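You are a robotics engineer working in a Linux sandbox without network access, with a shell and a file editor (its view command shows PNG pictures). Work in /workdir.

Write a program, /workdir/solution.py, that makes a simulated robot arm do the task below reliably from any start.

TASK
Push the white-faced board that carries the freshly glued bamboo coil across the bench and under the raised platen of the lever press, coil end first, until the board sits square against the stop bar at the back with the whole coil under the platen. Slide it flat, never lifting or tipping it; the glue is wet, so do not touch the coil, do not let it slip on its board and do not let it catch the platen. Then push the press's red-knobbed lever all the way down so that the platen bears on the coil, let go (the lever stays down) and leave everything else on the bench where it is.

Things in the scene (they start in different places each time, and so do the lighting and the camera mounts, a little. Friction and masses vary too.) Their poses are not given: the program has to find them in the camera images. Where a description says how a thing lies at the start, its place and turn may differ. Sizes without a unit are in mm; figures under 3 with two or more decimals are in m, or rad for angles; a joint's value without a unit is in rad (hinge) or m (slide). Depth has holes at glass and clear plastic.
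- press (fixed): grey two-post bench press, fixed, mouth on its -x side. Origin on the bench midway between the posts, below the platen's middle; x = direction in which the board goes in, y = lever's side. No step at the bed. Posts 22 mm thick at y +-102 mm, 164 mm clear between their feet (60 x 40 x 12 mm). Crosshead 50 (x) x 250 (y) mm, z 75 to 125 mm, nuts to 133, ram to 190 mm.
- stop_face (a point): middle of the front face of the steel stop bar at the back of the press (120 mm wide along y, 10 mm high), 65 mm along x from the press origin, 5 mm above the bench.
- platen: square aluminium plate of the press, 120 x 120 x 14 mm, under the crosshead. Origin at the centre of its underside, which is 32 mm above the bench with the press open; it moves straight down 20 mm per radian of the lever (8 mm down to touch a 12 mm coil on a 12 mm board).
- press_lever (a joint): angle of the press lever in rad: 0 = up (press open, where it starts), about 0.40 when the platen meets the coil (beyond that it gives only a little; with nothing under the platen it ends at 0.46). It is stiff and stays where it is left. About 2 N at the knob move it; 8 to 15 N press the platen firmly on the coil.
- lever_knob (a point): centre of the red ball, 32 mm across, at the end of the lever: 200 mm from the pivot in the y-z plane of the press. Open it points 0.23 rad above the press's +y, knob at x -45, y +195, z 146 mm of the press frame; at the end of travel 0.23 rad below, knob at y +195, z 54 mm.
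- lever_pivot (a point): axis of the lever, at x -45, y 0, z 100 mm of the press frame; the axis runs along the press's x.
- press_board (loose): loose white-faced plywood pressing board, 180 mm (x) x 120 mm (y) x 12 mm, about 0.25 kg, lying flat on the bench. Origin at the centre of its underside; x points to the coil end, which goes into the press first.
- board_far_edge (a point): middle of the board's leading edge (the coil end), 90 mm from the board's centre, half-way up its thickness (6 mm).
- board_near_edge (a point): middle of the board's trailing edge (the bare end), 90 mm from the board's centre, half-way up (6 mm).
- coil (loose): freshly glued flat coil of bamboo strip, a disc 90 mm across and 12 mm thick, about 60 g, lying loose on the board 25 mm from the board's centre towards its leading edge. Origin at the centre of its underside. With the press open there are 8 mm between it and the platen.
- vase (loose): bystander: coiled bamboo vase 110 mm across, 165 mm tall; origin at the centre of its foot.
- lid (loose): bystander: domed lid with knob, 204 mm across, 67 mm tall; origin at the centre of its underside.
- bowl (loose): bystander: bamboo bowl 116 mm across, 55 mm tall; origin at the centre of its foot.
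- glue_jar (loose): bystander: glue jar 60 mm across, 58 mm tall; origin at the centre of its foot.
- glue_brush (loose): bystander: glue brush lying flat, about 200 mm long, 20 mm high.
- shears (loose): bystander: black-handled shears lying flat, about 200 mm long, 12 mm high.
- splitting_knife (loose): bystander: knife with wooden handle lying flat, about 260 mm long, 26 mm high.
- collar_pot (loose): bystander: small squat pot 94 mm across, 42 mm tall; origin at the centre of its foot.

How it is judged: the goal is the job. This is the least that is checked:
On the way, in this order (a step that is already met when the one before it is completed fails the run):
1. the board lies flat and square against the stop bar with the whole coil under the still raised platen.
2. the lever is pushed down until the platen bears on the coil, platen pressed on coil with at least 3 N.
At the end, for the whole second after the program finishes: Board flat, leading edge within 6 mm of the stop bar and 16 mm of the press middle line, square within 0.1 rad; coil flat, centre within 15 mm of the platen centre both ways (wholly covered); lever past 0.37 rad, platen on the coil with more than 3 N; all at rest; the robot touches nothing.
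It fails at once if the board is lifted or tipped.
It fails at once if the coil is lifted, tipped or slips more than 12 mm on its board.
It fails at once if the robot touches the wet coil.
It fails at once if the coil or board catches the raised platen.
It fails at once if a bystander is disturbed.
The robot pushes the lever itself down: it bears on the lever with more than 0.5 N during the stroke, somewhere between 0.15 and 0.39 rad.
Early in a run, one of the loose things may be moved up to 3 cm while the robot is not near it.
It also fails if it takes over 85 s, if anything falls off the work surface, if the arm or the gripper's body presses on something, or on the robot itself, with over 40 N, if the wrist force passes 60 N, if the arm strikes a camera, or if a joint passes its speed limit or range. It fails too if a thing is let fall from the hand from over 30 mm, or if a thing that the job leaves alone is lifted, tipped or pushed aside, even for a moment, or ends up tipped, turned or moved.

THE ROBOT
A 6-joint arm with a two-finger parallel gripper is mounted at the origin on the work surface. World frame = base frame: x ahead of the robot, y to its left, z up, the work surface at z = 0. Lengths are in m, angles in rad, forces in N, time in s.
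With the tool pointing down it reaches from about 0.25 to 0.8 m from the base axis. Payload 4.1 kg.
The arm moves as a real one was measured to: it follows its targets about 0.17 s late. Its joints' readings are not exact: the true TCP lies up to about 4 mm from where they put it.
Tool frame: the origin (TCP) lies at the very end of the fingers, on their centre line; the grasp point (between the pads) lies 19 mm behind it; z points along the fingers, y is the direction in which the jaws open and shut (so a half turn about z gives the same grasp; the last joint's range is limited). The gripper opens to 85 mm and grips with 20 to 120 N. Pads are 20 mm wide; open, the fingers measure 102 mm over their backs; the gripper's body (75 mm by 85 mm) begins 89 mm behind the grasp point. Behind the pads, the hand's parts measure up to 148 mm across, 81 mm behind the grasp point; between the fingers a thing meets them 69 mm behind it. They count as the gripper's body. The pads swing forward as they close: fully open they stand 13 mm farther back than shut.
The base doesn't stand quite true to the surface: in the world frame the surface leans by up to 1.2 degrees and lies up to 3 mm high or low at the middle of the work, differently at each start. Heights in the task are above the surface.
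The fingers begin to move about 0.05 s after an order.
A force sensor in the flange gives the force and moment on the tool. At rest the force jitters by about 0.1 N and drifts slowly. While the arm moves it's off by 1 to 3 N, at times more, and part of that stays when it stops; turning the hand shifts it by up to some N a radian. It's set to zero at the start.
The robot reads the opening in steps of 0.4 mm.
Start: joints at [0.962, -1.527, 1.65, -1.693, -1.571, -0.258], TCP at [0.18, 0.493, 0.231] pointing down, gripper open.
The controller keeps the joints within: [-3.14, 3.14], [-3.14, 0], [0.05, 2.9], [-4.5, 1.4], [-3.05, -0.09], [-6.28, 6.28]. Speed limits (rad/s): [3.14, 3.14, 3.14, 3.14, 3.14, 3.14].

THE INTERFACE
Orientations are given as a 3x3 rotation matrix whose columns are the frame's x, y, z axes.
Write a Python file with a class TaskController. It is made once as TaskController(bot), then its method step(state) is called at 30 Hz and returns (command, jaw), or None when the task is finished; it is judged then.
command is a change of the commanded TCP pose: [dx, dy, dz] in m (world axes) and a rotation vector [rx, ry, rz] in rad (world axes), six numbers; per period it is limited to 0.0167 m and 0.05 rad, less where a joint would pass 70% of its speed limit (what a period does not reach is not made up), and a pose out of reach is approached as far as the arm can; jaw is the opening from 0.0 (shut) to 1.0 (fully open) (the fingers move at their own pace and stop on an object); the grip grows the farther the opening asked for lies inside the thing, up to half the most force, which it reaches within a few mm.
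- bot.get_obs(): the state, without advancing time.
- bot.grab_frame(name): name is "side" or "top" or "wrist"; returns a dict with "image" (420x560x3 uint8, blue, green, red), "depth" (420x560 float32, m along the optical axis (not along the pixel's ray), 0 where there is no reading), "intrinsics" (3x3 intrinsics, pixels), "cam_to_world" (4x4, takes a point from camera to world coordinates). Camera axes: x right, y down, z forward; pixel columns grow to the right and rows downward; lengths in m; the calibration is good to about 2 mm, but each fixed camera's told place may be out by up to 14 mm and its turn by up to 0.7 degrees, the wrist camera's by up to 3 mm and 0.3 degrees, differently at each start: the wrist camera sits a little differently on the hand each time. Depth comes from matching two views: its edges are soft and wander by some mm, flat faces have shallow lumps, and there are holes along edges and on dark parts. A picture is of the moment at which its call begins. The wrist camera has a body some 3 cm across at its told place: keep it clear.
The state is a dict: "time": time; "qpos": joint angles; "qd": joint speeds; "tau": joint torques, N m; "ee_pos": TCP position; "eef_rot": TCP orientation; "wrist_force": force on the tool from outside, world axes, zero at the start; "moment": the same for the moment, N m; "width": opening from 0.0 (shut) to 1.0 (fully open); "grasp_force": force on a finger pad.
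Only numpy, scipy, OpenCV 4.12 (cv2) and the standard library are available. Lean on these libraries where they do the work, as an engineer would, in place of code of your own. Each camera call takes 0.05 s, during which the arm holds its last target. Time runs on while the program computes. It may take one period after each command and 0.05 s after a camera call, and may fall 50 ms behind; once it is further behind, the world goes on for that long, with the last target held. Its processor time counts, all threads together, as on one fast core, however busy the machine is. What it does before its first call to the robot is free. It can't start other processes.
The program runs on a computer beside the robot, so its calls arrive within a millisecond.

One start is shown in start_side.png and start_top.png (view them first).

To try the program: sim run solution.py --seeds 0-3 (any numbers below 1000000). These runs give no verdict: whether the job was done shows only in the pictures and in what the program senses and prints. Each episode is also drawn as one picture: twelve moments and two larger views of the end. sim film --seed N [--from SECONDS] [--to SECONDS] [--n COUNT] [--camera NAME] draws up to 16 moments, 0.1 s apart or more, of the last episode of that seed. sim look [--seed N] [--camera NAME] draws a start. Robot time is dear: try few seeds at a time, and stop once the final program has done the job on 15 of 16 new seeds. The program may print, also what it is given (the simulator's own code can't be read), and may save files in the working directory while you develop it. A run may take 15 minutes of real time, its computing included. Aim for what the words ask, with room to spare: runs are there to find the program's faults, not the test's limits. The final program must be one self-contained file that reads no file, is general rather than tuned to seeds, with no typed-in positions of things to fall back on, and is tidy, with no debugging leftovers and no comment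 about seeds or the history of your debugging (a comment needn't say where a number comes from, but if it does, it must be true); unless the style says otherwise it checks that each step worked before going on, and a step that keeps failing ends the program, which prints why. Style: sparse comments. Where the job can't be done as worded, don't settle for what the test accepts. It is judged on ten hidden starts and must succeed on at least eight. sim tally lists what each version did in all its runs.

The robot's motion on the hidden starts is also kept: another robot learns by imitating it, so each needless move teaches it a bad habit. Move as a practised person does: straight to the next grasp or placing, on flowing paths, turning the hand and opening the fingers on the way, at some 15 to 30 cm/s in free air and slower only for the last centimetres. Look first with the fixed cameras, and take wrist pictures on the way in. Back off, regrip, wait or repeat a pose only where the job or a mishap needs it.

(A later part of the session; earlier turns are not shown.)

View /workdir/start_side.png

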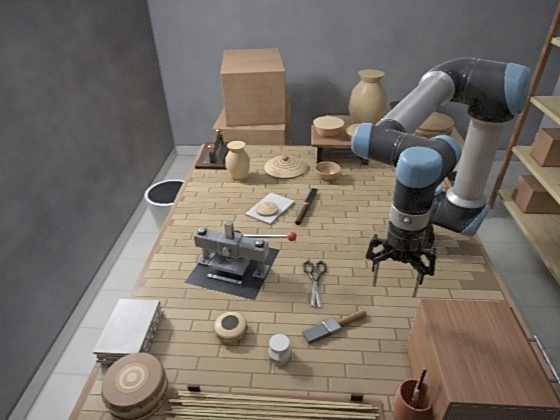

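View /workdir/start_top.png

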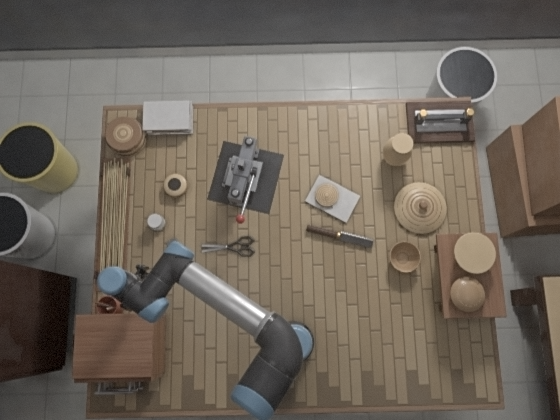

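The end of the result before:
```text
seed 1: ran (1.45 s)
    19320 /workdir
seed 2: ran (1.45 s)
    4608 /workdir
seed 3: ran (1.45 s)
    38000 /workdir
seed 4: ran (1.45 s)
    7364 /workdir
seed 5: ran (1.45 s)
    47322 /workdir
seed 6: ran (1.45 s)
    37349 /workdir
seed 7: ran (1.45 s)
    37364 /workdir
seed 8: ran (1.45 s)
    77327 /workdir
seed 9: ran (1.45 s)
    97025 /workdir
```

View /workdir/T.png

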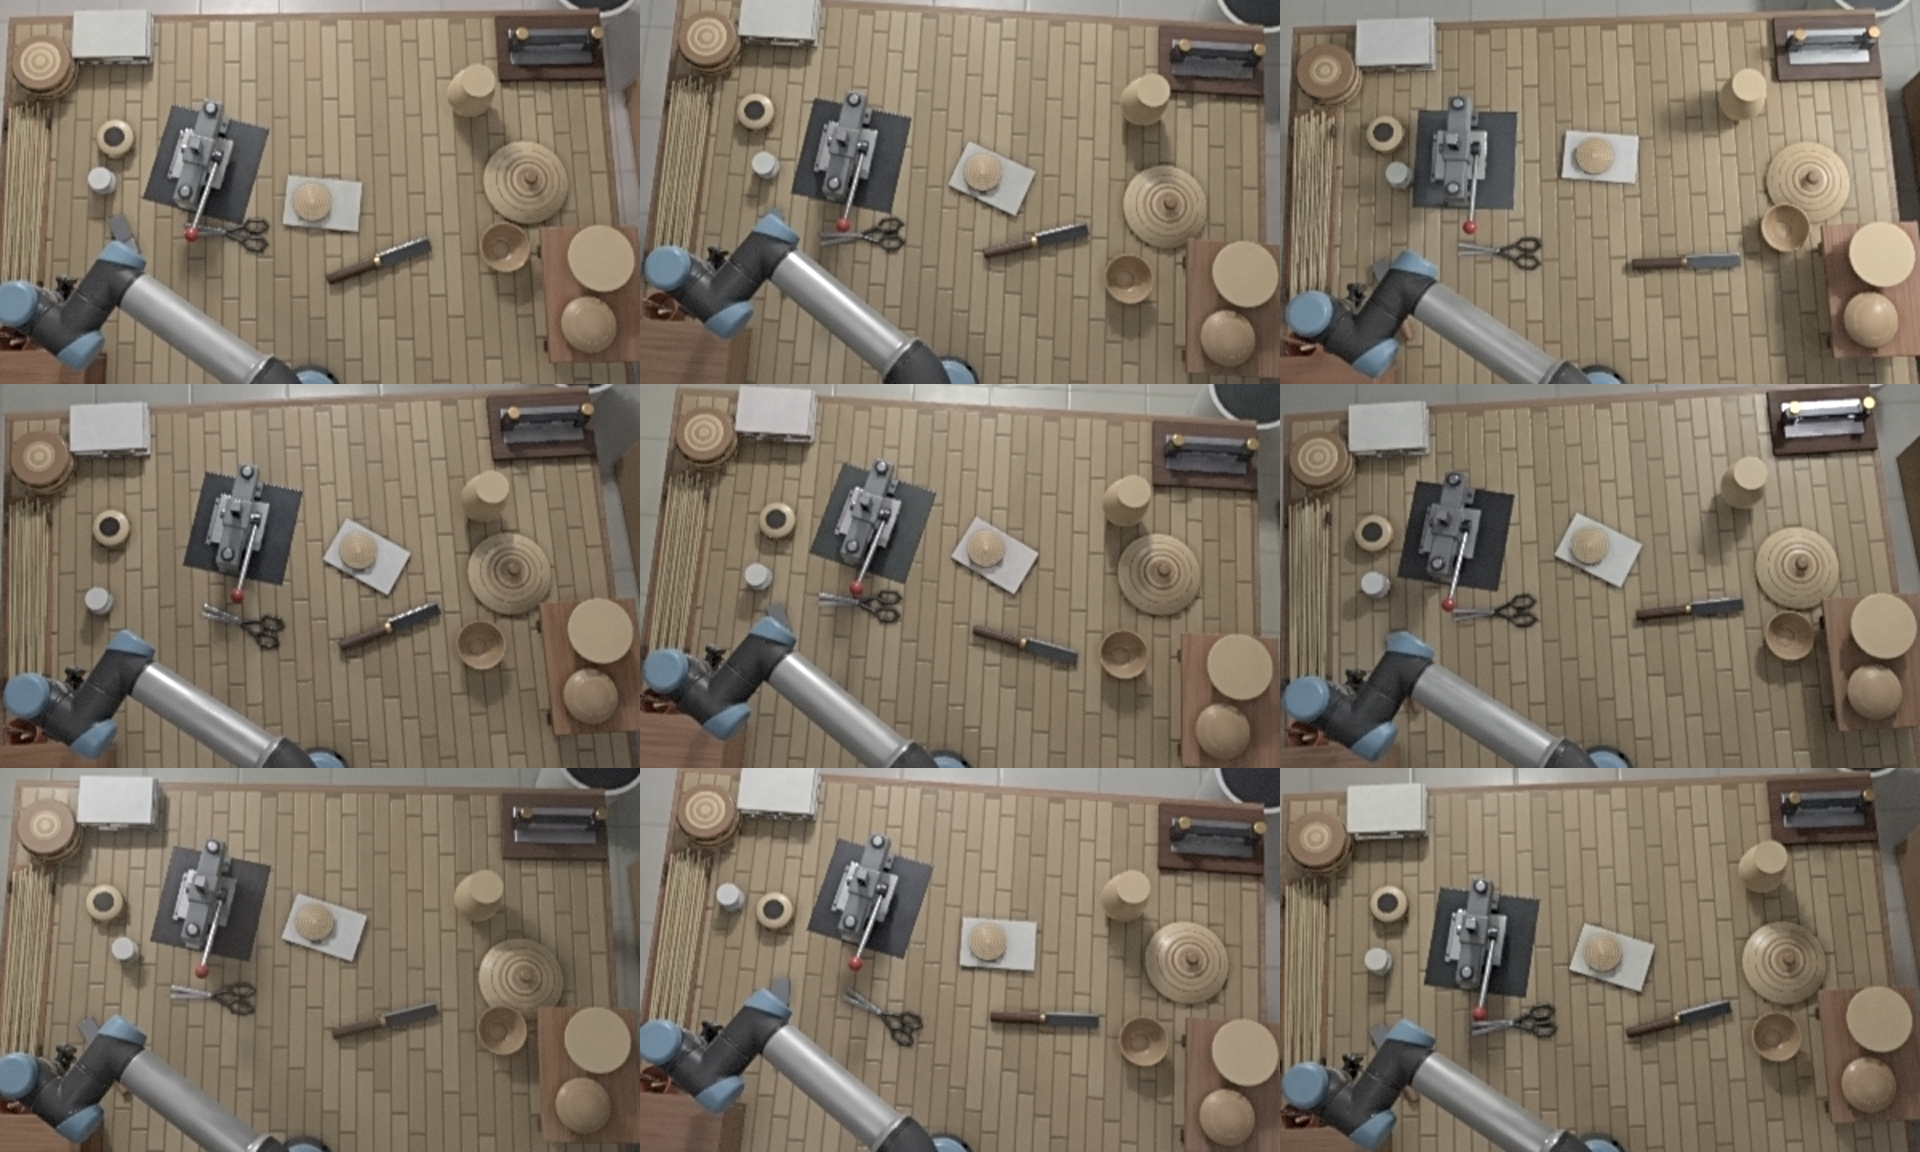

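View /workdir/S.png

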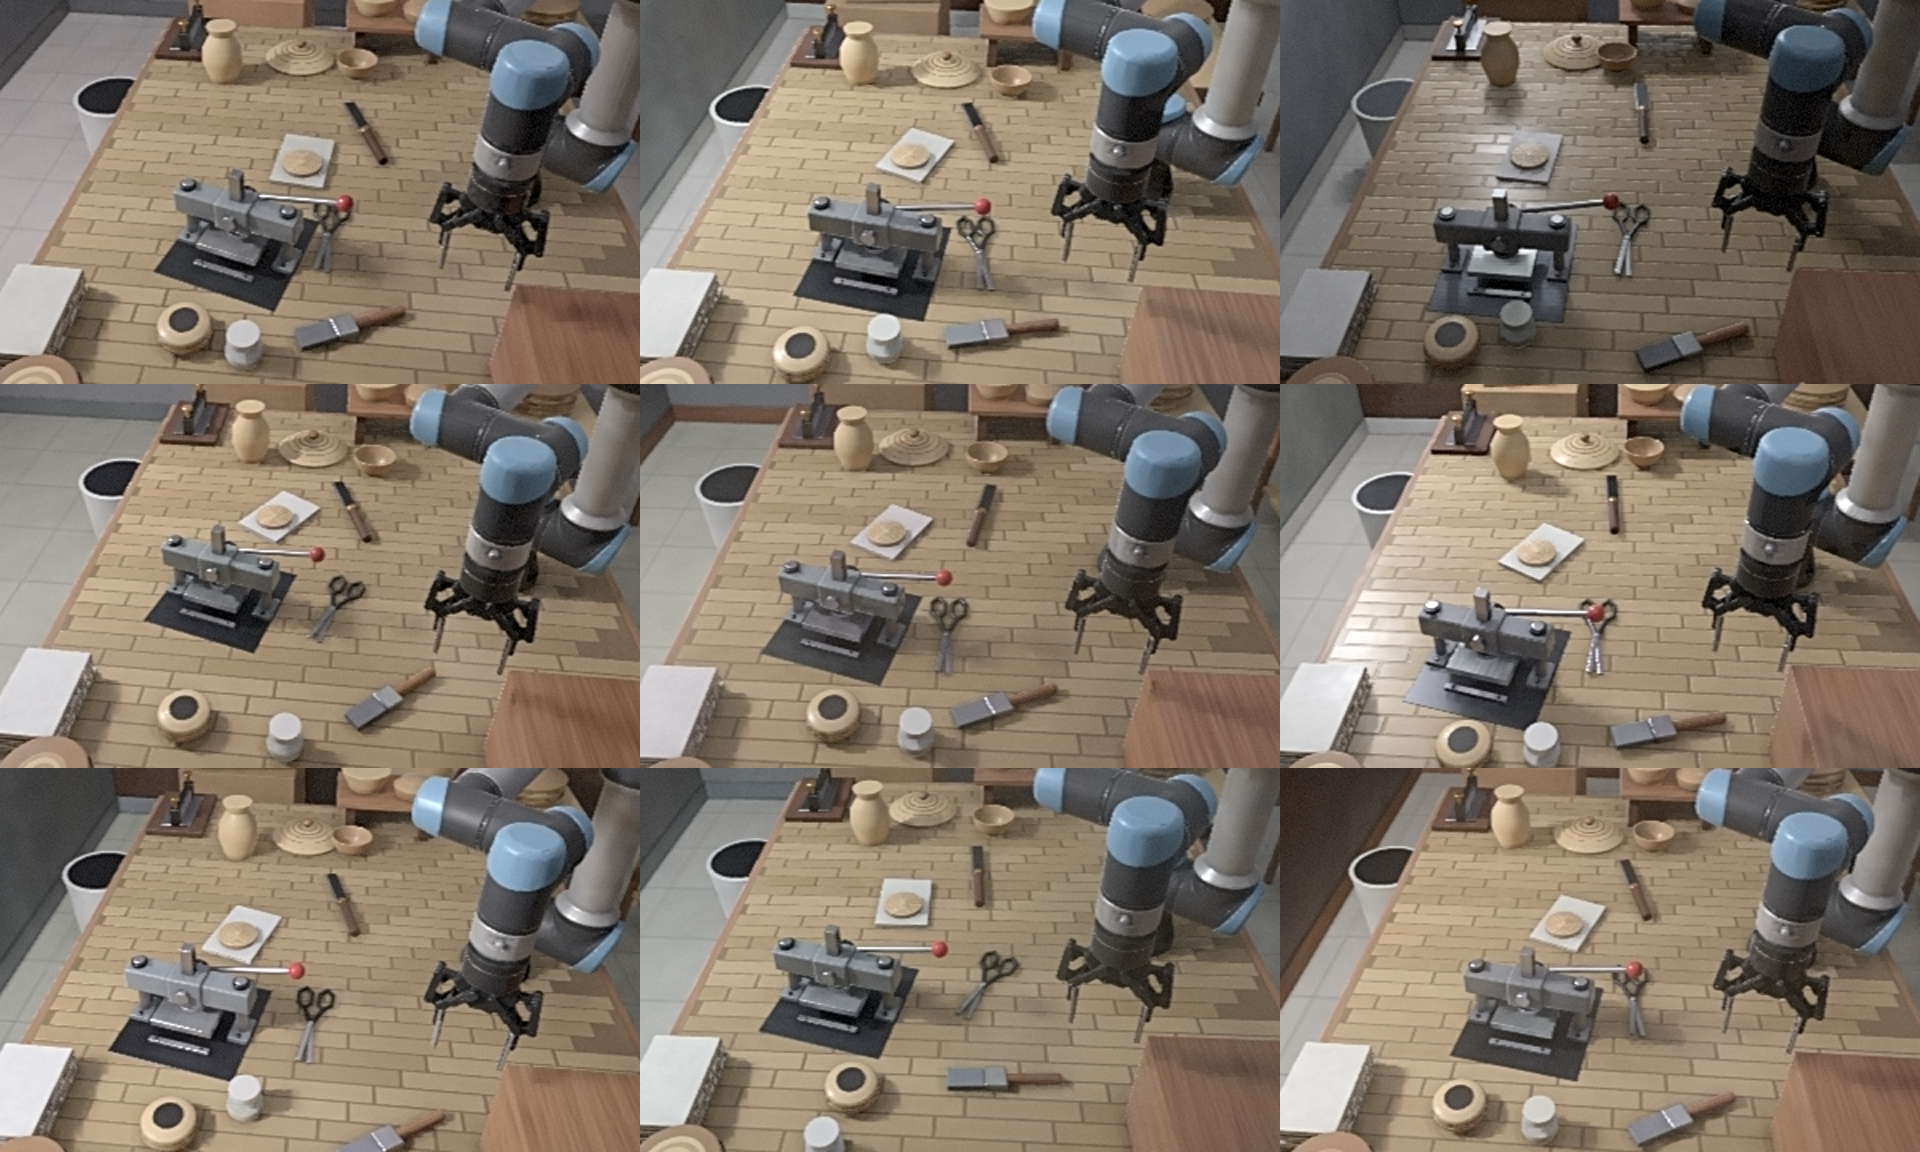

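```bash
cd /workdir; cat > util.py <<'E'
import pickle,cv2,numpy as np
np.set_printoptions(precision=4,suppress=True,linewidth=150)
def cloud(f):
    K=f['intrinsics'];T=f['cam_to_world'];d=f['depth']
    v,u=np.mgrid[:d.shape[0],:d.shape[1]]
    P=np.stack([(u-K[0,2])/K[0,0]*d,(v-K[1,2])/K[1,1]*d,d],-1)
    return P@T[:3,:3].T+T[:3,3]
def hm(f,lo=-.03,hi=.2):
    z=cloud(f)[...,2]
    im=cv2.applyColorMap(np.clip((z-lo)/(hi-lo)*255,0,255).astype(np.uint8),cv2.COLORMAP_TURBO)
    im[f['depth']==0]=0
    return im
E
python3 -c "
from util import *
d=pickle.load(open('data/start0.pkl','rb'))
im=np.vstack([np.hstack([d[n]['image'] for n in ('top','side','wrist')]),np.hstack([hm(d[n]) for n in ('top','side','wrist')]),np.hstack([hm(d[n],-.03,.04) for n in ('top','side','wrist')])])
cv2.imwrite('a.png',im)
st=d['st'];E=np.eye(4);E[:3,:3]=st['eef_rot'];E[:3,3]=st['ee_pos']
print(np.linalg.inv(E)@d['wrist']['cam_to_world'])
"
```

View /workdir/a.png

```text
[[ 0.0002 -0.9739 -0.2269  0.0661]
 [ 1.      0.0005 -0.0011 -0.0101]
 [ 0.0012 -0.2269  0.9739 -0.1888]
 [ 0.      0.      0.      1.    ]]
```

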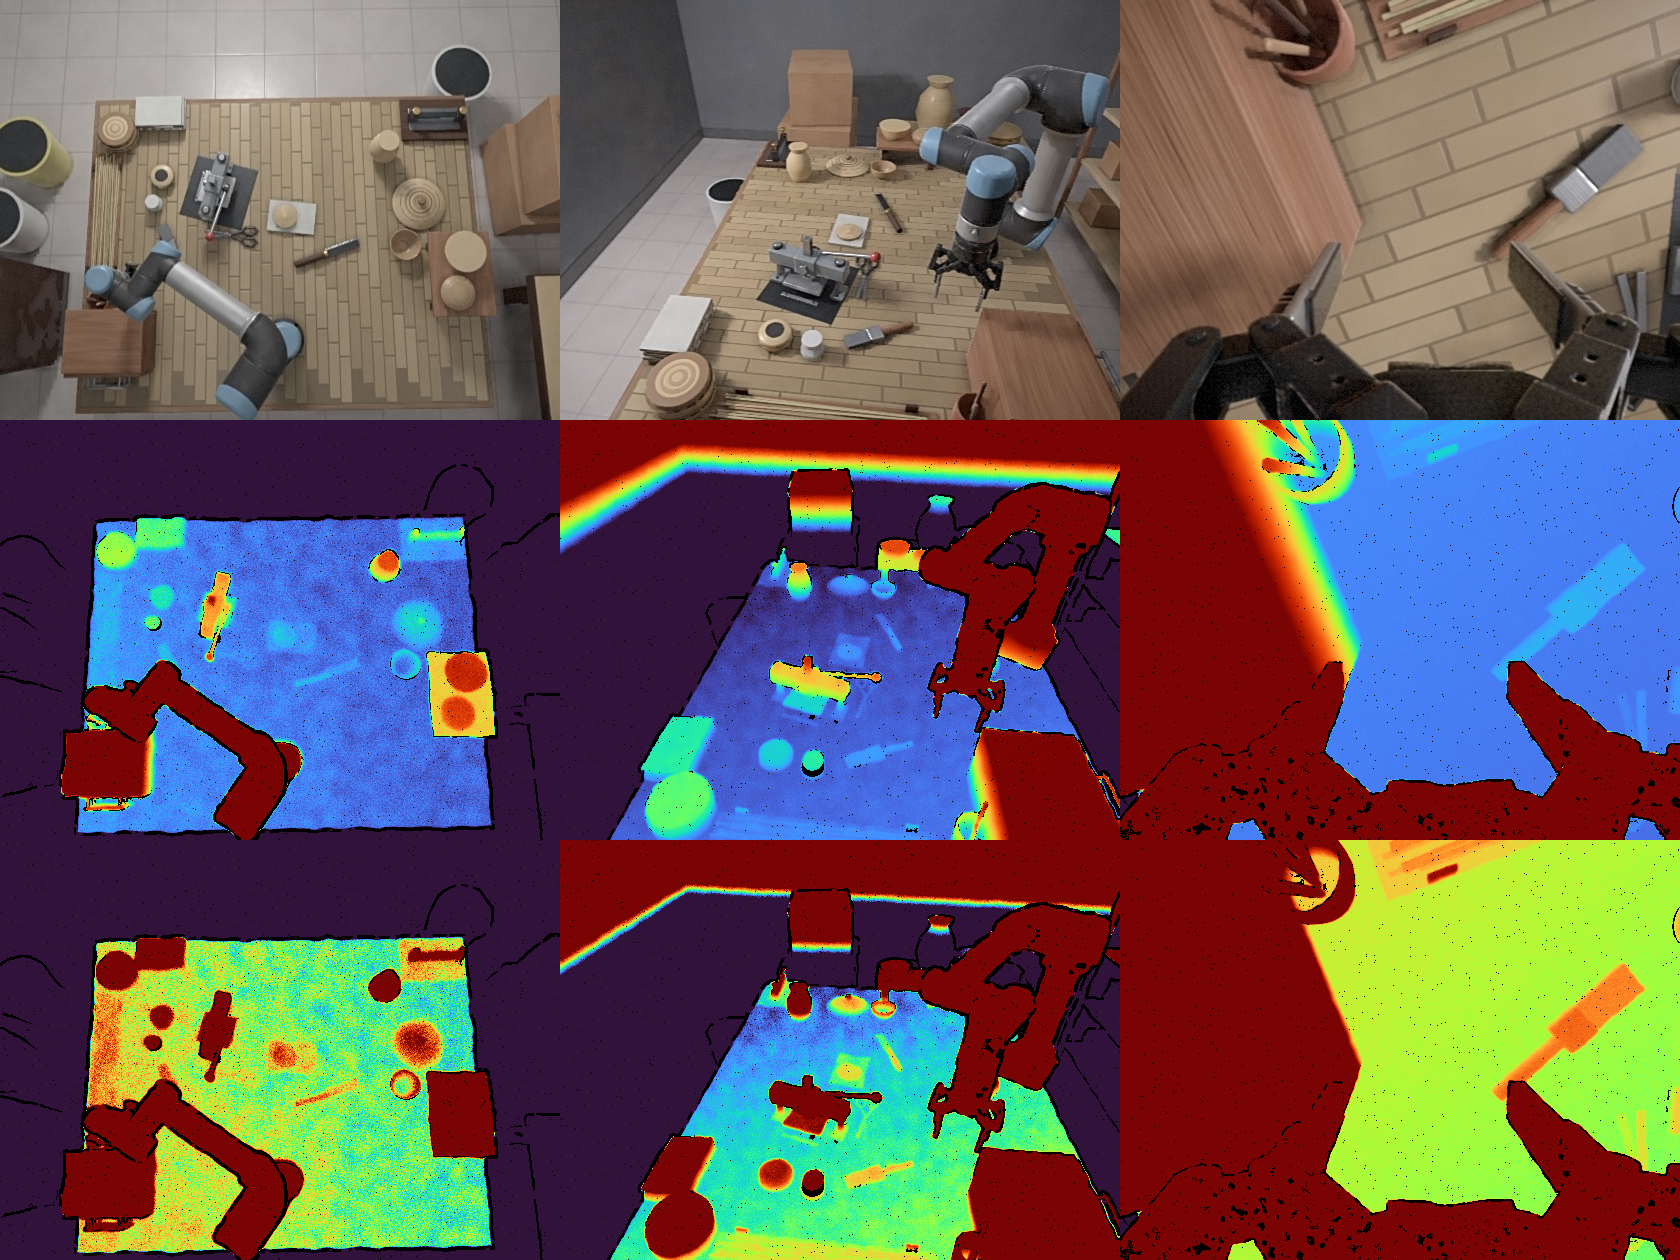

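```bash
cd /workdir; cat > fing.py <<'E'
from util import *
ims=[]
for i in range(10):
    d=pickle.load(open('data/start%d.pkl'%i,'rb'));st=d['st'];f=d['wrist']
    P=(cloud(f)-st['ee_pos'])@st['eef_rot']
    E=np.eye(4);E[:3,:3]=st['eef_rot'];E[:3,3]=st['ee_pos']
    print(i,(np.linalg.inv(E)@f['cam_to_world'])[:3,3],end=' ')
    for s in(-1,1):
        m=(f['depth']>0)&(abs(P[...,0])<.02)&(abs(P[...,1]-s*.047)<.015)&(P[...,2]>-.045)&(P[...,2]<.01)
        Q=P[m]*1000
        print('|x',np.percentile(Q[:,0],[2,90]).round(1),'y',np.percentile(Q[:,1],[5,95]).round(1),'z',np.percentile(Q[:,2],[99,100]).round(1),end='')
    print()
    if i<2:
        m=(f['depth']>0)&(abs(P[...,0])<.06)&(abs(P[...,1])<.09)&(P[...,2]<.02)
        Q=P[m]
        im=np.zeros((600,1400,3),np.uint8)
        for q in Q:
            im[int(np.clip(500+q[2]*4000,0,599)),int(400+q[1]*4000)]=255
            im[int(np.clip(500+q[2]*4000,0,599)),int(1100+q[0]*4000)]=255
        im[500]=(0,0,255);im[:,400]=im[:,1100]=(0,0,255)
        ims.append(im)
cv2.imwrite('a.png',np.vstack(ims))
E
python3 fing.py
```

View /workdir/a.png

```text
0 [ 0.0661 -0.0101 -0.1888] |x [-14.4   7.1] y [-49.6 -41.2] z [3.  9.4]|x [-15.6   7.1] y [43.5 49.9] z [ 6.2 10. ]
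1 [ 0.0661 -0.0101 -0.1888] |x [-13.9   8.7] y [-50.2 -41.9] z [2.9 9.6]|x [-12.5   8.6] y [42.9 48.9] z [-6.3  9.3]
2 [ 0.0661 -0.0101 -0.1888] |x [-14.3   7.5] y [-52.  -44.2] z [6.2 9.1]|x [-14.4   7.6] y [40.5 46.8] z [0.3 9.2]
3 [ 0.0661 -0.0101 -0.1888] |x [-15.5   6.7] y [-51.2 -41.6] z [0.5 9.5]|x [-15.4   6.6] y [43.1 48.9] z [-2.4  3.1]
4 [ 0.0661 -0.0101 -0.1888] |x [-13.5   9.8] y [-50.2 -41.9] z [1.  9.9]|x [-12.2   9.7] y [42.5 48.5] z [0.4 9.2]
5 [ 0.0661 -0.0101 -0.1888] |x [-11.6  10.8] y [-50.3 -41.4] z [6.6 9.6]|x [-10.3  10.7] y [43.4 49.2] z [-0.4 10. ]
6 [ 0.0661 -0.0101 -0.1888] |x [-15.6   8.5] y [-50.2 -41.2] z [0.4 9. ]|x [-13.7   8.5] y [43.7 50.3] z [-2.9  8.7]
7 [ 0.0661 -0.0101 -0.1888] |x [-13.3   8.7] y [-50.9 -42.9] z [3.3 8.6]|x [-14.7   8.5] y [41.9 48.4] z [4.3 9.6]
8 [ 0.0661 -0.0101 -0.1888] |x [-13.8   8. ] y [-50.4 -43.2] z [-0.8  9.4]|x [-12.9   7.7] y [41.7 49.2] z [-0.6  9.6]
9 [ 0.0661 -0.0101 -0.1888] |x [-14.6   8.8] y [-50.7 -40.8] z [5.7 9.9]|x [-14.    8.7] y [43.9 50.3] z [2.5 9.8]
```

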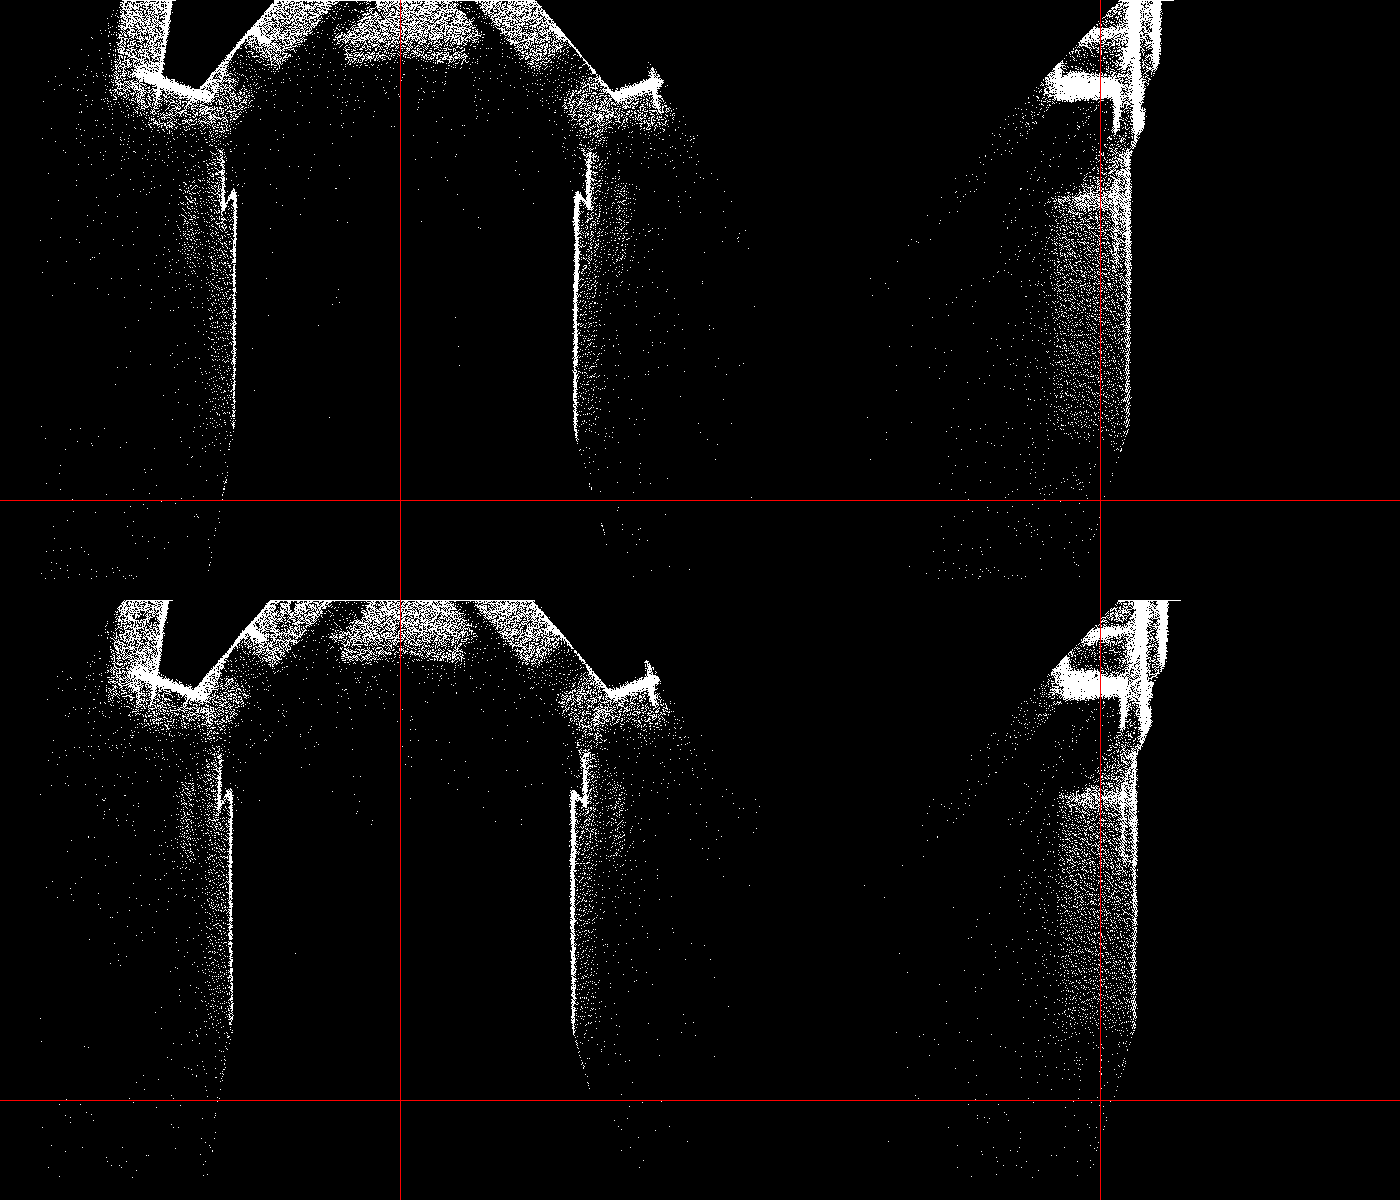

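```bash
cd /workdir; cat > per.py <<'E'
import cv2
import numpy as np
from scipy.optimize import least_squares

BOARD = np.array([0.180, 0.120, 0.012])
COIL_AHEAD, COIL_RADIUS, COIL_TOP = 0.025, 0.045, 0.024
CROSSHEAD = np.array([0.050, 0.250, 0.125])
KNOB = np.array([-0.045, 0.195, 0.146])
KNOB_RADIUS = 0.016

def rot2(a):
    return np.array([[np.cos(a), -np.sin(a)], [np.sin(a), np.cos(a)]])
def wrap(a):
    return (a + np.pi) % (2 * np.pi) - np.pi
def place(pose, xy):
    return np.asarray(xy) @ rot2(pose[2]).T + pose[:2]
def local(pose, xy):
    return (np.asarray(xy) - pose[:2]) @ rot2(pose[2])

class View:
    """One picture with its points in the world and their heights above the bench."""

    def __init__(self, frame, tolerance):
        self.image, self.K, self.T = frame["image"], frame["intrinsics"], frame["cam_to_world"]
        self.depth = frame["depth"]
        self.eye = self.T[:3, 3]
        self.to_ray = self.T[:3, :3] @ np.linalg.inv(self.K)
        rows, cols = self.depth.shape
        v, u = np.mgrid[3:rows:7, 3:cols:7]
        p = self.points(u, v)[self.depth[v, u] > 0]
        p = p[(np.abs(p[:, 2]) < 0.05) & (np.hypot(p[:, 0], p[:, 1]) < 0.9)]
        A = np.c_[p[:, :2], np.ones(len(p))]
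        self.plane = np.array([0, 0, np.median(p[:, 2])])
        for band in (0.02, 0.01, 2 * tolerance, tolerance, tolerance):
            near = np.abs(p[:, 2] - A @ self.plane) < band
            self.plane = np.linalg.lstsq(A[near], p[near, 2], rcond=None)[0]
        self.up = np.array([-self.plane[0], -self.plane[1], 1.0])
        self.eye_height = self.eye @ self.up - self.plane[2]
        a, b, c = (self.up @ self.to_ray).astype(np.float32)
        slope = a * np.arange(cols, dtype=np.float32) + (b * np.arange(rows, dtype=np.float32) + c)[:, None]
        self.height = np.where(self.depth > 0, np.float32(self.eye_height) + slope * self.depth, np.float32(np.nan))

    def rays(self, u, v):
        return np.stack([u, v, np.ones_like(u)], -1) @ self.to_ray.T

    def points(self, u, v):
        return self.eye + self.rays(u, v) * self.depth[v, u][..., None]

    def at_height(self, u, v, height):
        rays = self.rays(u, v)
        return (self.eye + rays * ((height - self.eye_height) / (rays @ self.up))[..., None])[..., :2]

    def pixels(self, xy, height):
        z = xy @ self.plane[:2] + self.plane[2] + height
        q = (np.concatenate([xy, z[..., None]], -1) - self.eye) @ np.linalg.inv(self.to_ray).T
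        return (q[..., :2] / q[..., 2:]).astype(np.float32)

def blobs(mask, least):
    count, labels, stats, _ = cv2.connectedComponentsWithStats(mask.astype(np.uint8))
    for i in range(1, count):
        x, y, w, h, area = stats[i]
        if area >= least:
            v, u = np.nonzero(labels[y:y + h, x:x + w] == i)
            yield u + x, v + y

def red(image):
    b, g, r = cv2.split(image.astype(np.int16))
    return (r > 2 * g) & (r > 1.7 * b) & (r > 45)

def rectangle(xy):
    centre, size, degrees = cv2.minAreaRect((xy * 1000).astype(np.float32))
    angle = np.radians(degrees) + (np.pi / 2 if size[0] < size[1] else 0)
    return np.array([centre[0] / 1000, centre[1] / 1000, angle]), np.array([max(size), min(size)]) / 1000

def rough_press(view):
    knobs = [view.at_height(u.mean(), v.mean(), KNOB[2]) for u, v in blobs(red(view.image) & (np.abs(view.height - KNOB[2]) < 0.035), 8)]
    mask = (view.height > CROSSHEAD[2] - 0.025) & (view.height < 0.21)
    mask = cv2.morphologyEx(mask.astype(np.uint8), cv2.MORPH_CLOSE, np.ones((3, 3)))
    mask = cv2.morphologyEx(mask, cv2.MORPH_OPEN, cv2.getStructuringElement(cv2.MORPH_ELLIPSE, (9, 9)))
    best = None
    for u, v in blobs(mask, 200):
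        seen = view.depth[v, u] > 0
        pose, size = rectangle(view.points(u[seen], v[seen])[:, :2])
        for knob in knobs:
            gap = knob - pose[:2]
            misfit = abs(np.linalg.norm(gap) - np.linalg.norm(KNOB[:2])) + abs(size[0] - CROSSHEAD[1]) + 0.5 * abs(size[1] - CROSSHEAD[0])
            if misfit < 0.09 and (best is None or misfit < best[0]):
                best = misfit, np.array([*pose[:2], wrap(np.arctan2(gap[1], gap[0]) - np.arctan2(KNOB[1], KNOB[0]))])
    return best

def rough_board(view):
    hsv = cv2.cvtColor(cv2.GaussianBlur(view.image, (3, 3), 0), cv2.COLOR_BGR2HSV)
    low = np.nan_to_num(view.height, nan=1.0) 
    bench = np.abs(low) < 0.006
    sat, val = np.median(hsv[bench][::5, 1:], axis=0)
    best = None
    for share in (0.55, 0.4, 0.25):
        mask = (hsv[..., 1] < share * sat) & (hsv[..., 2] > 0.8 * val) & ~(np.abs(view.height - BOARD[2]) > 0.025)
        mask = cv2.morphologyEx(mask.astype(np.uint8), cv2.MORPH_OPEN, np.ones((2, 2)))
        for u, v in blobs(mask, 250):
            xy = view.at_height(u, v, BOARD[2])
            pose, size = rectangle(xy)
            misfit = np.abs(size - BOARD[:2]).sum()
            shift = local(pose, xy.mean(0))[0]
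            if shift > 0: pose[2] += np.pi
            pose[2]=wrap(pose[2])
            if misfit < 0.04 and abs(shift) > 0.004 and (best is None or misfit < best[0]):
                best = misfit, pose
    return best
E
cat > t1.py <<'E'
from util import *
from per import *
import time
for i in range(10):
    d=pickle.load(open('data/start%d.pkl'%i,'rb'))
    for n in('top','side'):
        t=time.time();v=View(d[n],.006);p=rough_press(v);b=rough_board(v)
        print(i,n,v.plane,p and (round(p[0],3),p[1]),b and (round(b[0],3),b[1]), (local(p[1],b[1][:2]),round(b[1][2]-p[1][2],3)) if p and b else '',round(time.time()-t,3))
E
python3 t1.py | sed 's/array//g;s/np.float64//g'
```

```text
0 top [-0.0022  0.0138  0.005 ] ((0.029), ([0.5674, 0.2387, 1.2463])) ((0.005), ([ 0.4553, -0.0403,  1.4466])) (([-0.3001,  0.0173]), (0.2)) 0.031
0 side [-0.0107  0.0171 -0.0062] ((0.033), ([0.5519, 0.2391, 1.2325])) None  0.025
1 top [ 0.0166 -0.0021 -0.0013] None ((0.005), ([ 0.4989, -0.0967,  1.2   ]))  0.024
1 side [ 0.0225 -0.0051 -0.0016] ((0.036), ([0.5423, 0.2648, 1.3399])) ((0.005), ([ 0.4991, -0.065 ,  1.164 ])) (([-0.331 , -0.0334]), (-0.176)) 0.025
2 top [-0.0182  0.011   0.0038] None ((0.001), ([ 0.5574, -0.004 ,  1.4572]))  0.022
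2 side [-0.0223 -0.0021  0.0071] ((0.031), ([0.5823, 0.2966, 1.4557])) None  0.025
3 top [0.0087 0.0176 0.0057] ((0.027), ([0.627 , 0.1541, 1.2906])) ((0.004), ([ 0.5347, -0.1466,  0.9922])) (([-0.3145,  0.0055]), (-0.298)) 0.017
3 side [ 0.0123  0.0189 -0.0153] ((0.034), ([0.6315, 0.1536, 1.2152])) None  0.019
4 top [-0.0172 -0.002  -0.0054] None ((0.007), ([ 0.534 , -0.0986,  1.0682]))  0.018
4 side [-0.0179  0.0024 -0.0009] ((0.039), ([0.6187, 0.2023, 1.2168])) ((0.001), ([ 0.5472, -0.0856,  1.0838])) (([-0.2948, -0.0328]), (-0.133)) 0.022
5 top [-0.0026  0.0174 -0.0121] None ((0.0), ([ 0.5362, -0.0335,  1.0251]))  0.018
5 side [ 0.002   0.0241 -0.0062] ((0.031), ([0.6046, 0.3155, 1.2967])) ((0.002), ([ 0.539 , -0.0165,  1.0473])) (([-0.3374, -0.0267]), (-0.249)) 0.023
6 top [-0.0123 -0.0035  0.0172] None ((0.001), ([ 0.5656, -0.0537,  1.2747]))  0.017
6 side [-0.0049  0.0031  0.008 ] ((0.039), ([0.6331, 0.2411, 1.3074])) ((0.007), ([ 0.569 , -0.0214,  1.2526])) (([-0.2702, -0.0064]), (-0.055)) 0.023
7 top [ 0.0178  0.0166 -0.0072] ((0.025), ([0.6281, 0.2228, 1.3319])) ((0.001), ([ 0.5358, -0.1008,  1.5724])) (([-0.3363,  0.0131]), (0.24)) 0.014
7 side [ 0.009   0.0174 -0.0007] ((0.038), ([0.6302, 0.2276, 1.265 ])) None  0.019
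8 top [-0.0061 -0.0024  0.0096] ((0.027), ([0.5473, 0.2411, 1.3693])) ((0.003), ([ 0.4833, -0.0769,  1.2134])) (([-0.3244, -0.0009]), (-0.156)) 0.016
8 side [-0.0109 -0.0067  0.014 ] None ((0.004), ([ 0.4755, -0.0655,  1.2143]))  0.021
9 top [-0.0109 -0.008   0.0037] None ((0.003), ([ 0.5596, -0.024 ,  1.7675]))  0.015
9 side [-0.019   0.0029 -0.0127] None None  0.015
```

```bash
cd /workdir; python3 - <<'E'
s=open('per.py').read()
a=s.index('def rough_press');b=s.index('def rough_board')
s=s[:a]+'''def sample(image, px, border=np.nan):
    return cv2.remap(image, px[..., 0], px[..., 1], cv2.INTER_LINEAR, borderValue=border)

def rough_press(view):
    """Swings the crosshead's outline about each red ball at the knob's height and keeps the best match."""
    along = np.linspace(-0.11, 0.11, 23)
    on = np.array([(x, y) for x in (-0.012, 0, 0.012) for y in along])
    off = np.array([(x, y) for x in (-0.075, 0.05) for y in along])
    yaws = np.arange(-np.pi, np.pi, 0.02)
    turns = rot2(yaws).transpose(2, 1, 0)
    best, found = 0.75, None
    for u, v in blobs(red(view.image) & (np.abs(view.height - KNOB[2]) < 0.035), 8):
        knob = view.at_height(u.mean(), v.mean(), KNOB[2])
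        top, beside = (sample(view.height, view.pixels(knob + (p - KNOB[:2]) @ turns, CROSSHEAD[2])) for p in (on, off))
        score = ((top > CROSSHEAD[2] - 0.015) & (top < 0.2)).mean(1) - (beside > CROSSHEAD[2] - 0.015).mean(1)
        score = gaussian_filter1d(score, 1.5, mode="wrap")
        i = score.argmax()
        if score[i] > best:
            best, found = score[i], np.array([*(knob - KNOB[:2] @ turns[i]), yaws[i]])
    return found if found is None else (best,found)

'''+s[b:]
s=s.replace('from scipy.opt','from scipy.ndimage import gaussian_filter1d\nfrom scipy.opt')
open('per.py','w').write(s)
E
python3 t1.py | sed 's/array//g;s/np.float64//g'
```

```text
0 top [-0.0022  0.0138  0.005 ] ((0.944), ([0.5604, 0.2458, 1.2784])) ((0.005), ([ 0.4553, -0.0403,  1.4466])) (([-0.3042,  0.0182]), (0.168)) 0.033
0 side [-0.0107  0.0171 -0.0062] ((0.927), ([0.5524, 0.2603, 1.3384])) None  0.026
1 top [ 0.0166 -0.0021 -0.0013] None ((0.005), ([ 0.4989, -0.0967,  1.2   ]))  0.021
1 side [ 0.0225 -0.0051 -0.0016] ((0.905), ([0.539 , 0.2885, 1.4584])) ((0.005), ([ 0.4991, -0.065 ,  1.164 ])) (([-0.3557,  0.0001]), (-0.294)) 0.026
2 top [-0.0182  0.011   0.0038] None ((0.001), ([ 0.5574, -0.004 ,  1.4572]))  0.013
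2 side [-0.0223 -0.0021  0.0071] ((0.917), ([0.5796, 0.317 , 1.5584])) None  0.017
3 top [0.0087 0.0176 0.0057] ((0.948), ([0.6245, 0.1598, 1.3184])) ((0.004), ([ 0.5347, -0.1466,  0.9922])) (([-0.3191,  0.0104]), (-0.326)) 0.016
3 side [ 0.0123  0.0189 -0.0153] ((0.938), ([0.6299, 0.1826, 1.3584])) None  0.013
4 top [-0.0172 -0.002  -0.0054] None ((0.007), ([ 0.534 , -0.0986,  1.0682]))  0.014
4 side [-0.0179  0.0024 -0.0009] ((0.916), ([0.6194, 0.2267, 1.3384])) ((0.001), ([ 0.5472, -0.0856,  1.0838])) (([-0.3205, -0.0016]), (-0.255)) 0.017
5 top [-0.0026  0.0174 -0.0121] None ((0.0), ([ 0.5362, -0.0335,  1.0251]))  0.015
5 side [ 0.002   0.0241 -0.0062] ((0.909), ([0.6035, 0.332 , 1.3784])) ((0.002), ([ 0.539 , -0.0165,  1.0473])) (([-0.3543, -0.0033]), (-0.331)) 0.017
6 top [-0.0123 -0.0035  0.0172] None ((0.001), ([ 0.5656, -0.0537,  1.2747]))  0.014
6 side [-0.0049  0.0031  0.008 ] ((0.919), ([0.6296, 0.2634, 1.4184])) ((0.007), ([ 0.569 , -0.0214,  1.2526])) (([-0.2907,  0.0167]), (-0.166)) 0.017
7 top [ 0.0178  0.0166 -0.0072] ((0.944), ([0.6256, 0.2242, 1.3384])) ((0.001), ([ 0.5358, -0.1008,  1.5724])) (([-0.3369,  0.0125]), (0.234)) 0.015
7 side [ 0.009   0.0174 -0.0007] ((0.916), ([0.6301, 0.2503, 1.3784])) None  0.015
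8 top [-0.0061 -0.0024  0.0096] ((0.922), ([0.5393, 0.2467, 1.3984])) ((0.003), ([ 0.4833, -0.0769,  1.2134])) (([-0.3284, -0.0003]), (-0.185)) 0.015
8 side [-0.0109 -0.0067  0.014 ] None ((0.004), ([ 0.4755, -0.0655,  1.2143]))  0.013
9 top [-0.0109 -0.008   0.0037] None ((0.003), ([ 0.5596, -0.024 ,  1.7675]))  0.012
9 side [-0.019   0.0029 -0.0127] None None  0.023
```

```bash
cd /workdir; cat > t2.py <<'E'
from util import *
from per import *
for i in range(10):
    d=pickle.load(open('data/start%d.pkl'%i,'rb'))
    for n in('top','side'):
        v=View(d[n],.006)
        print(i,n,[(len(u),int(u.mean()),int(w.mean()),np.round(np.nanmedian(v.height[w,u]),3).item(),np.isnan(v.height[w,u]).sum().item(),np.median(v.image[w,u],0).tolist()) for u,w in blobs(red(v.image),4) if 150<u.mean()<350 and 150<w.mean()<300])
E
python3 t2.py
```

```text
0 top [(8, 209, 238, 0.15000000596046448, 0, [39.5, 45.5, 98.0])]
0 side [(37, 316, 257, 0.14900000393390656, 0, [37.0, 41.0, 100.0])]
1 top [(5, 215, 232, 0.14900000393390656, 0, [45.0, 46.0, 93.0])]
1 side [(32, 314, 260, 0.1509999930858612, 0, [37.5, 44.0, 107.5])]
2 top [(7, 205, 232, 0.14900000393390656, 0, [36.0, 45.0, 97.0])]
2 side [(42, 306, 255, 0.15199999511241913, 0, [20.0, 21.5, 60.5])]
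3 top [(10, 238, 223, 0.14800000190734863, 0, [31.0, 36.0, 77.0])]
3 side [(24, 298, 237, 0.14800000190734863, 0, [29.0, 39.0, 89.5])]
4 top [(6, 224, 219, 0.1340000033378601, 0, [41.5, 45.0, 93.0])]
4 side [(12, 290, 252, 0.1509999930858612, 0, [48.0, 54.5, 113.0])]
5 top [(5, 193, 229, 0.15399999916553497, 0, [37.0, 43.0, 89.0])]
5 side [(37, 297, 274, 0.15199999511241913, 1, [44.0, 47.0, 111.0])]
6 top []
6 side [(34, 286, 257, 0.15399999916553497, 0, [69.0, 75.5, 158.0])]
7 top [(9, 224, 214, 0.15600000321865082, 0, [43.0, 47.0, 103.0])]
7 side [(24, 287, 244, 0.15000000596046448, 0, [47.0, 55.5, 117.5])]
8 top [(11, 214, 245, 0.14800000190734863, 1, [35.0, 39.0, 80.0])]
8 side []
9 top []
9 side []
```

```bash
cd /workdir; python3 - <<'E'
s=open('per.py').read()
s=s.replace("return (r > 2 * g) & (r > 1.7 * b) & (r > 45)","return (2 * r > 3 * g) & (r - g > 2 * (g - b)) & (r - g > 15)")
a=s.index('def rough_press');b=s.index('def rough_board')
s=s[:a]+'''def rough_press(view):
    """Swings the crosshead's outline about each red ball at the knob's height and keeps the best match."""
    cell = 0.008
    v, u = np.nonzero(np.abs(view.height - CROSSHEAD[2]) < 0.012)
    cells = np.round(view.points(u, v)[:, :2] / cell)
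    cells = np.unique(cells[:, 0] + 1j * cells[:, 1])
    cells = np.c_[cells.real, cells.imag] * cell
    yaws = np.arange(-np.pi, np.pi, 0.02)
    turns = rot2(yaws).transpose(2, 0, 1)
    best, found = 0.5, None
    for u, v in blobs(red(view.image) & (np.abs(view.height - KNOB[2]) < 0.035), 8):
        knob = view.at_height(u.mean(), v.mean(), KNOB[2])
        near = cells[np.linalg.norm(cells - knob, axis=1) < 0.38] - knob
        outside = (np.abs(near @ turns + KNOB[:2]) - CROSSHEAD[:2] / 2).max(-1)
        score = (outside < 0.004).sum(1) - ((outside > 0.01) & (outside < 0.04)).sum(1)
        score = gaussian_filter1d(score * cell ** 2 / CROSSHEAD[:2].prod(), 1.5, mode="wrap")
        i = score.argmax()
        if score[i] > best:
            best, found = score[i], np.array([*(knob - turns[i] @ KNOB[:2]), yaws[i]])
    return found if found is None else (best,found)

'''+s[b:]
open('per.py','w').write(s)
E
python3 t2.py; python3 t1.py | sed 's/array//g;s/np.float64//g'
```

```text
0 top [(47, 209, 236, 0.14300000667572021, 2, [58.0, 64.0, 114.0])]
0 side [(8, 324, 152, 0.07800000160932541, 0, [5.5, 13.5, 30.5]), (87, 315, 257, 0.14800000190734863, 24, [58.0, 63.0, 124.0])]
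1 top [(47, 216, 230, 0.14800000190734863, 11, [63.0, 69.0, 120.0])]
1 side [(71, 314, 258, 0.15199999511241913, 4, [64.0, 66.0, 135.0])]
2 top [(44, 207, 231, 0.14900000393390656, 0, [66.0, 73.0, 131.0])]
2 side [(74, 306, 256, 0.15000000596046448, 4, [21.5, 25.0, 59.5])]
3 top [(48, 237, 222, 0.14800000190734863, 12, [43.5, 51.0, 92.5])]
3 side [(57, 298, 236, 0.14800000190734863, 0, [52.0, 62.0, 116.0])]
4 top [(48, 224, 218, 0.1469999998807907, 15, [51.0, 57.0, 103.0])]
4 side [(63, 289, 251, 0.15199999511241913, 0, [60.0, 68.0, 130.0])]
5 top [(44, 194, 227, 0.15199999511241913, 10, [58.0, 63.0, 110.0])]
5 side [(6, 197, 172, 0.012000000104308128, 0, [0.0, 1.0, 19.0]), (77, 297, 273, 0.1509999930858612, 9, [54.0, 57.0, 116.0])]
6 top [(35, 215, 217, 0.1469999998807907, 3, [62.0, 67.0, 113.0])]
6 side [(79, 284, 256, 0.1509999930858612, 19, [85.0, 92.0, 176.0])]
7 top [(50, 224, 212, 0.15000000596046448, 12, [61.5, 67.5, 121.0])]
7 side [(70, 286, 243, 0.15000000596046448, 4, [66.5, 76.0, 142.5])]
8 top [(58, 214, 243, 0.14499999582767487, 8, [56.0, 60.0, 103.5])]
8 side [(75, 321, 255, 0.1509999930858612, 13, [79.0, 85.0, 153.0])]
9 top [(36, 212, 227, 0.1469999998807907, 1, [56.0, 59.0, 106.5])]
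9 side [(59, 302, 255, 0.15000000596046448, 1, [46.0, 54.0, 98.0])]
0 top [-0.0022  0.0138  0.005 ] ((0.755), ([0.5667, 0.2447, 1.2784])) ((0.005), ([ 0.4553, -0.0403,  1.4466])) (([-0.305 ,  0.0245]), (0.168)) 0.034
0 side [-0.0107  0.0171 -0.0062] ((0.754), ([0.555 , 0.251 , 1.2984])) None  0.027
1 top [ 0.0166 -0.0021 -0.0013] ((0.77), ([0.5395, 0.2547, 1.4184])) ((0.005), ([ 0.4989, -0.0967,  1.2   ])) (([-0.3535, -0.0132]), (-0.218)) 0.029
1 side [ 0.0225 -0.0051 -0.0016] ((0.736), ([0.5421, 0.2761, 1.4184])) ((0.005), ([ 0.4991, -0.065 ,  1.164 ])) (([-0.3436, -0.0092]), (-0.254)) 0.038
2 top [-0.0182  0.011   0.0038] ((0.742), ([0.5729, 0.3327, 1.4984])) ((0.001), ([ 0.5574, -0.004 ,  1.4572])) (([-0.3369, -0.0089]), (-0.041)) 0.022
2 side [-0.0223 -0.0021  0.0071] ((0.708), ([0.581 , 0.3097, 1.5184])) None  0.028
3 top [0.0087 0.0176 0.0057] ((0.819), ([0.6299, 0.1596, 1.3184])) ((0.004), ([ 0.5347, -0.1466,  0.9922])) (([-0.3203,  0.0158]), (-0.326)) 0.021
3 side [ 0.0123  0.0189 -0.0153] ((0.77), ([0.6324, 0.1696, 1.3184])) None  0.023
4 top [-0.0172 -0.002  -0.0054] ((0.749), ([0.6116, 0.2146, 1.2784])) ((0.007), ([ 0.534 , -0.0986,  1.0682])) (([-0.3223, -0.0161]), (-0.21)) 0.022
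4 side [-0.0179  0.0024 -0.0009] ((0.735), ([0.6214, 0.2169, 1.3184])) ((0.001), ([ 0.5472, -0.0856,  1.0838])) (([-0.3115, -0.0037]), (-0.235)) 0.024
5 top [-0.0026  0.0174 -0.0121] ((0.811), ([0.6034, 0.3179, 1.3384])) ((0.0), ([ 0.5362, -0.0335,  1.0251])) (([-0.3575, -0.0155]), (-0.313)) 0.019
5 side [ 0.002   0.0241 -0.0062] ((0.734), ([0.6047, 0.3259, 1.3584])) ((0.002), ([ 0.539 , -0.0165,  1.0473])) (([-0.3486, -0.0079]), (-0.311)) 0.021
6 top [-0.0123 -0.0035  0.0172] ((0.78), ([0.6287, 0.2324, 1.3784])) ((0.001), ([ 0.5656, -0.0537,  1.2747])) (([-0.2929,  0.0072]), (-0.104)) 0.021
6 side [-0.0049  0.0031  0.008 ] ((0.748), ([0.6333, 0.2526, 1.3784])) ((0.007), ([ 0.569 , -0.0214,  1.2526])) (([-0.2812,  0.0107]), (-0.126)) 0.022
7 top [ 0.0178  0.0166 -0.0072] ((0.798), ([0.6314, 0.2251, 1.3384])) ((0.001), ([ 0.5358, -0.1008,  1.5724])) (([-0.3391,  0.018 ]), (0.234)) 0.02
7 side [ 0.009   0.0174 -0.0007] ((0.728), ([0.6336, 0.241 , 1.3584])) None  0.021
8 top [-0.0061 -0.0024  0.0096] ((0.783), ([0.5458, 0.2434, 1.3784])) ((0.003), ([ 0.4833, -0.0769,  1.2134])) (([-0.3264,  0.0001]), (-0.165)) 0.022
8 side [-0.0109 -0.0067  0.014 ] ((0.749), ([0.5368, 0.2448, 1.3984])) ((0.004), ([ 0.4755, -0.0655,  1.2143])) (([-0.3162,  0.0072]), (-0.184)) 0.066
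9 top [-0.0109 -0.008   0.0037] ((0.809), ([0.6203, 0.2862, 1.4584])) ((0.003), ([ 0.5596, -0.024 ,  1.7675])) (([-0.315 ,  0.0255]), (0.309)) 0.019
9 side [-0.019   0.0029 -0.0127] ((0.761), ([0.6065, 0.3026, 1.4984])) None  0.028
```

```bash
cd /workdir; cat per.py > exp1.py; cat >> exp1.py <<'E'
import pickle,glob
from scipy.spatial.transform import Rotation as Rot
def handR(yaw, plane):
    z=np.array([plane[0],plane[1],-1.]);z/=np.linalg.norm(z)
    x=np.array([np.cos(yaw),np.sin(yaw),0]);x-=z*(x@z);x/=np.linalg.norm(x)
    return np.c_[x,np.cross(z,x),z]
def mj(s):
    s=np.clip(s,0,1);return s**3*(10-15*s+6*s*s)
class TaskController:
    def __init__(s,bot):
        s.bot=bot;s.g=s.run();s.log=[];s.fr=[];s.jaw=1.
    def step(s,st):
        s.st=st
        if not s.log: s.p=st['ee_pos'].copy();s.R=st['eef_rot'].copy()
        s.log.append((st,s.p.copy()))
        try: p,R=next(s.g)
        except StopIteration:
            pickle.dump((s.log,s.fr,s.info),open('data/e%d.pkl'%(s.info[0][0]*1e4),'wb'));print(int(s.info[0][0]*1e4));return None
        d=p-s.p;d*=min(1,.0166/(np.linalg.norm(d)+1e-12))
        w=Rot.from_matrix(R@s.R.T).as_rotvec()
        s.p=s.p+d;s.R=R
        return np.r_[d,w],s.jaw
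    def now(s): return s.bot.get_obs()['time']
    def snap(s):
        st=s.bot.get_obs();f=s.bot.grab_frame('wrist');s.fr.append((st,f));return f
    def run(s):
        v=View(s.bot.grab_frame('top'),.006);press=rough_press(v)[1];board=rough_board(v)[1];s.info=(press,board)
        goal=place(board,[-.16,0]);p0=s.p.copy();y0=np.arctan2(s.R[1,0],s.R[0,0])
        r0,a0=np.hypot(*p0[:2]),np.arctan2(p0[1],p0[0]);r1,a1=np.hypot(*goal),np.arctan2(goal[1],goal[0])
        t0=s.now();last=0;T=4.5
        while True:
            if s.now()-last>.35: s.snap();last=s.now()
            u=(s.now()-t0)/T
            k=mj(u/.85);r=r0+(r1-r0)*k;a=a0+(a1-a0)*k
            z=p0[2]+.04*mj(u/.3)+(.03-p0[2]-.04)*mj((u-.5)/.5)
            yield np.array([r*np.cos(a),r*np.sin(a),z]),handR(y0+(board[2]-y0)*mj((u-.3)/.6),[0,0])
            if u>1.1:break
        pl=View(s.snap(),.002).plane;R=handR(board[2],pl)
        f0=s.st['wrist_force'][2]
        while s.st['wrist_force'][2]-f0<8 and s.p[2]>-.04:
            h=s.st['ee_pos'][2]-s.st['ee_pos'][:2]@pl[:2]-pl[2]
            yield s.p-[0,0,.001 if h>.002 else .0002],R
        for i in range(12): yield s.p,R
        s.snap()
        for i in range(10): yield s.p+[0,0,.001],R
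        for i in range(8): yield s.p,R
        s.snap()
E
sim run exp1.py --seeds 0-2; ls pics data
```

```text
seed 0: ran (10.73 s)
  peaks (forces smoothed over 0.04 s; joint_speed as a share of its limit): {'wrist_N': 33.64, 'joint_speed': 0.32}
  printed:
    5667
seed 1: ran (10.73 s)
  peaks (forces smoothed over 0.04 s; joint_speed as a share of its limit): {'wrist_N': 25.06, 'joint_speed': 0.29}
  printed:
    5728
seed 2: ran (10.7 s)
  peaks (forces smoothed over 0.04 s; joint_speed as a share of its limit): {'wrist_N': 29.35, 'joint_speed': 0.3}
  printed:
    6299
seed 0 drawn, picture: /workdir/pics/film_13_0.png
seed 1 drawn, picture: /workdir/pics/film_13_1.png
seed 2 drawn, picture: /workdir/pics/film_13_2.png
3 run
data:
e5667.pkl
e5728.pkl
e6299.pkl
start0.pkl
start1.pkl
start2.pkl
start3.pkl
start4.pkl
start5.pkl
start6.pkl
start7.pkl
start8.pkl
start9.pkl

pics:
film_13_0.png
film_13_1.png
film_13_2.png
```

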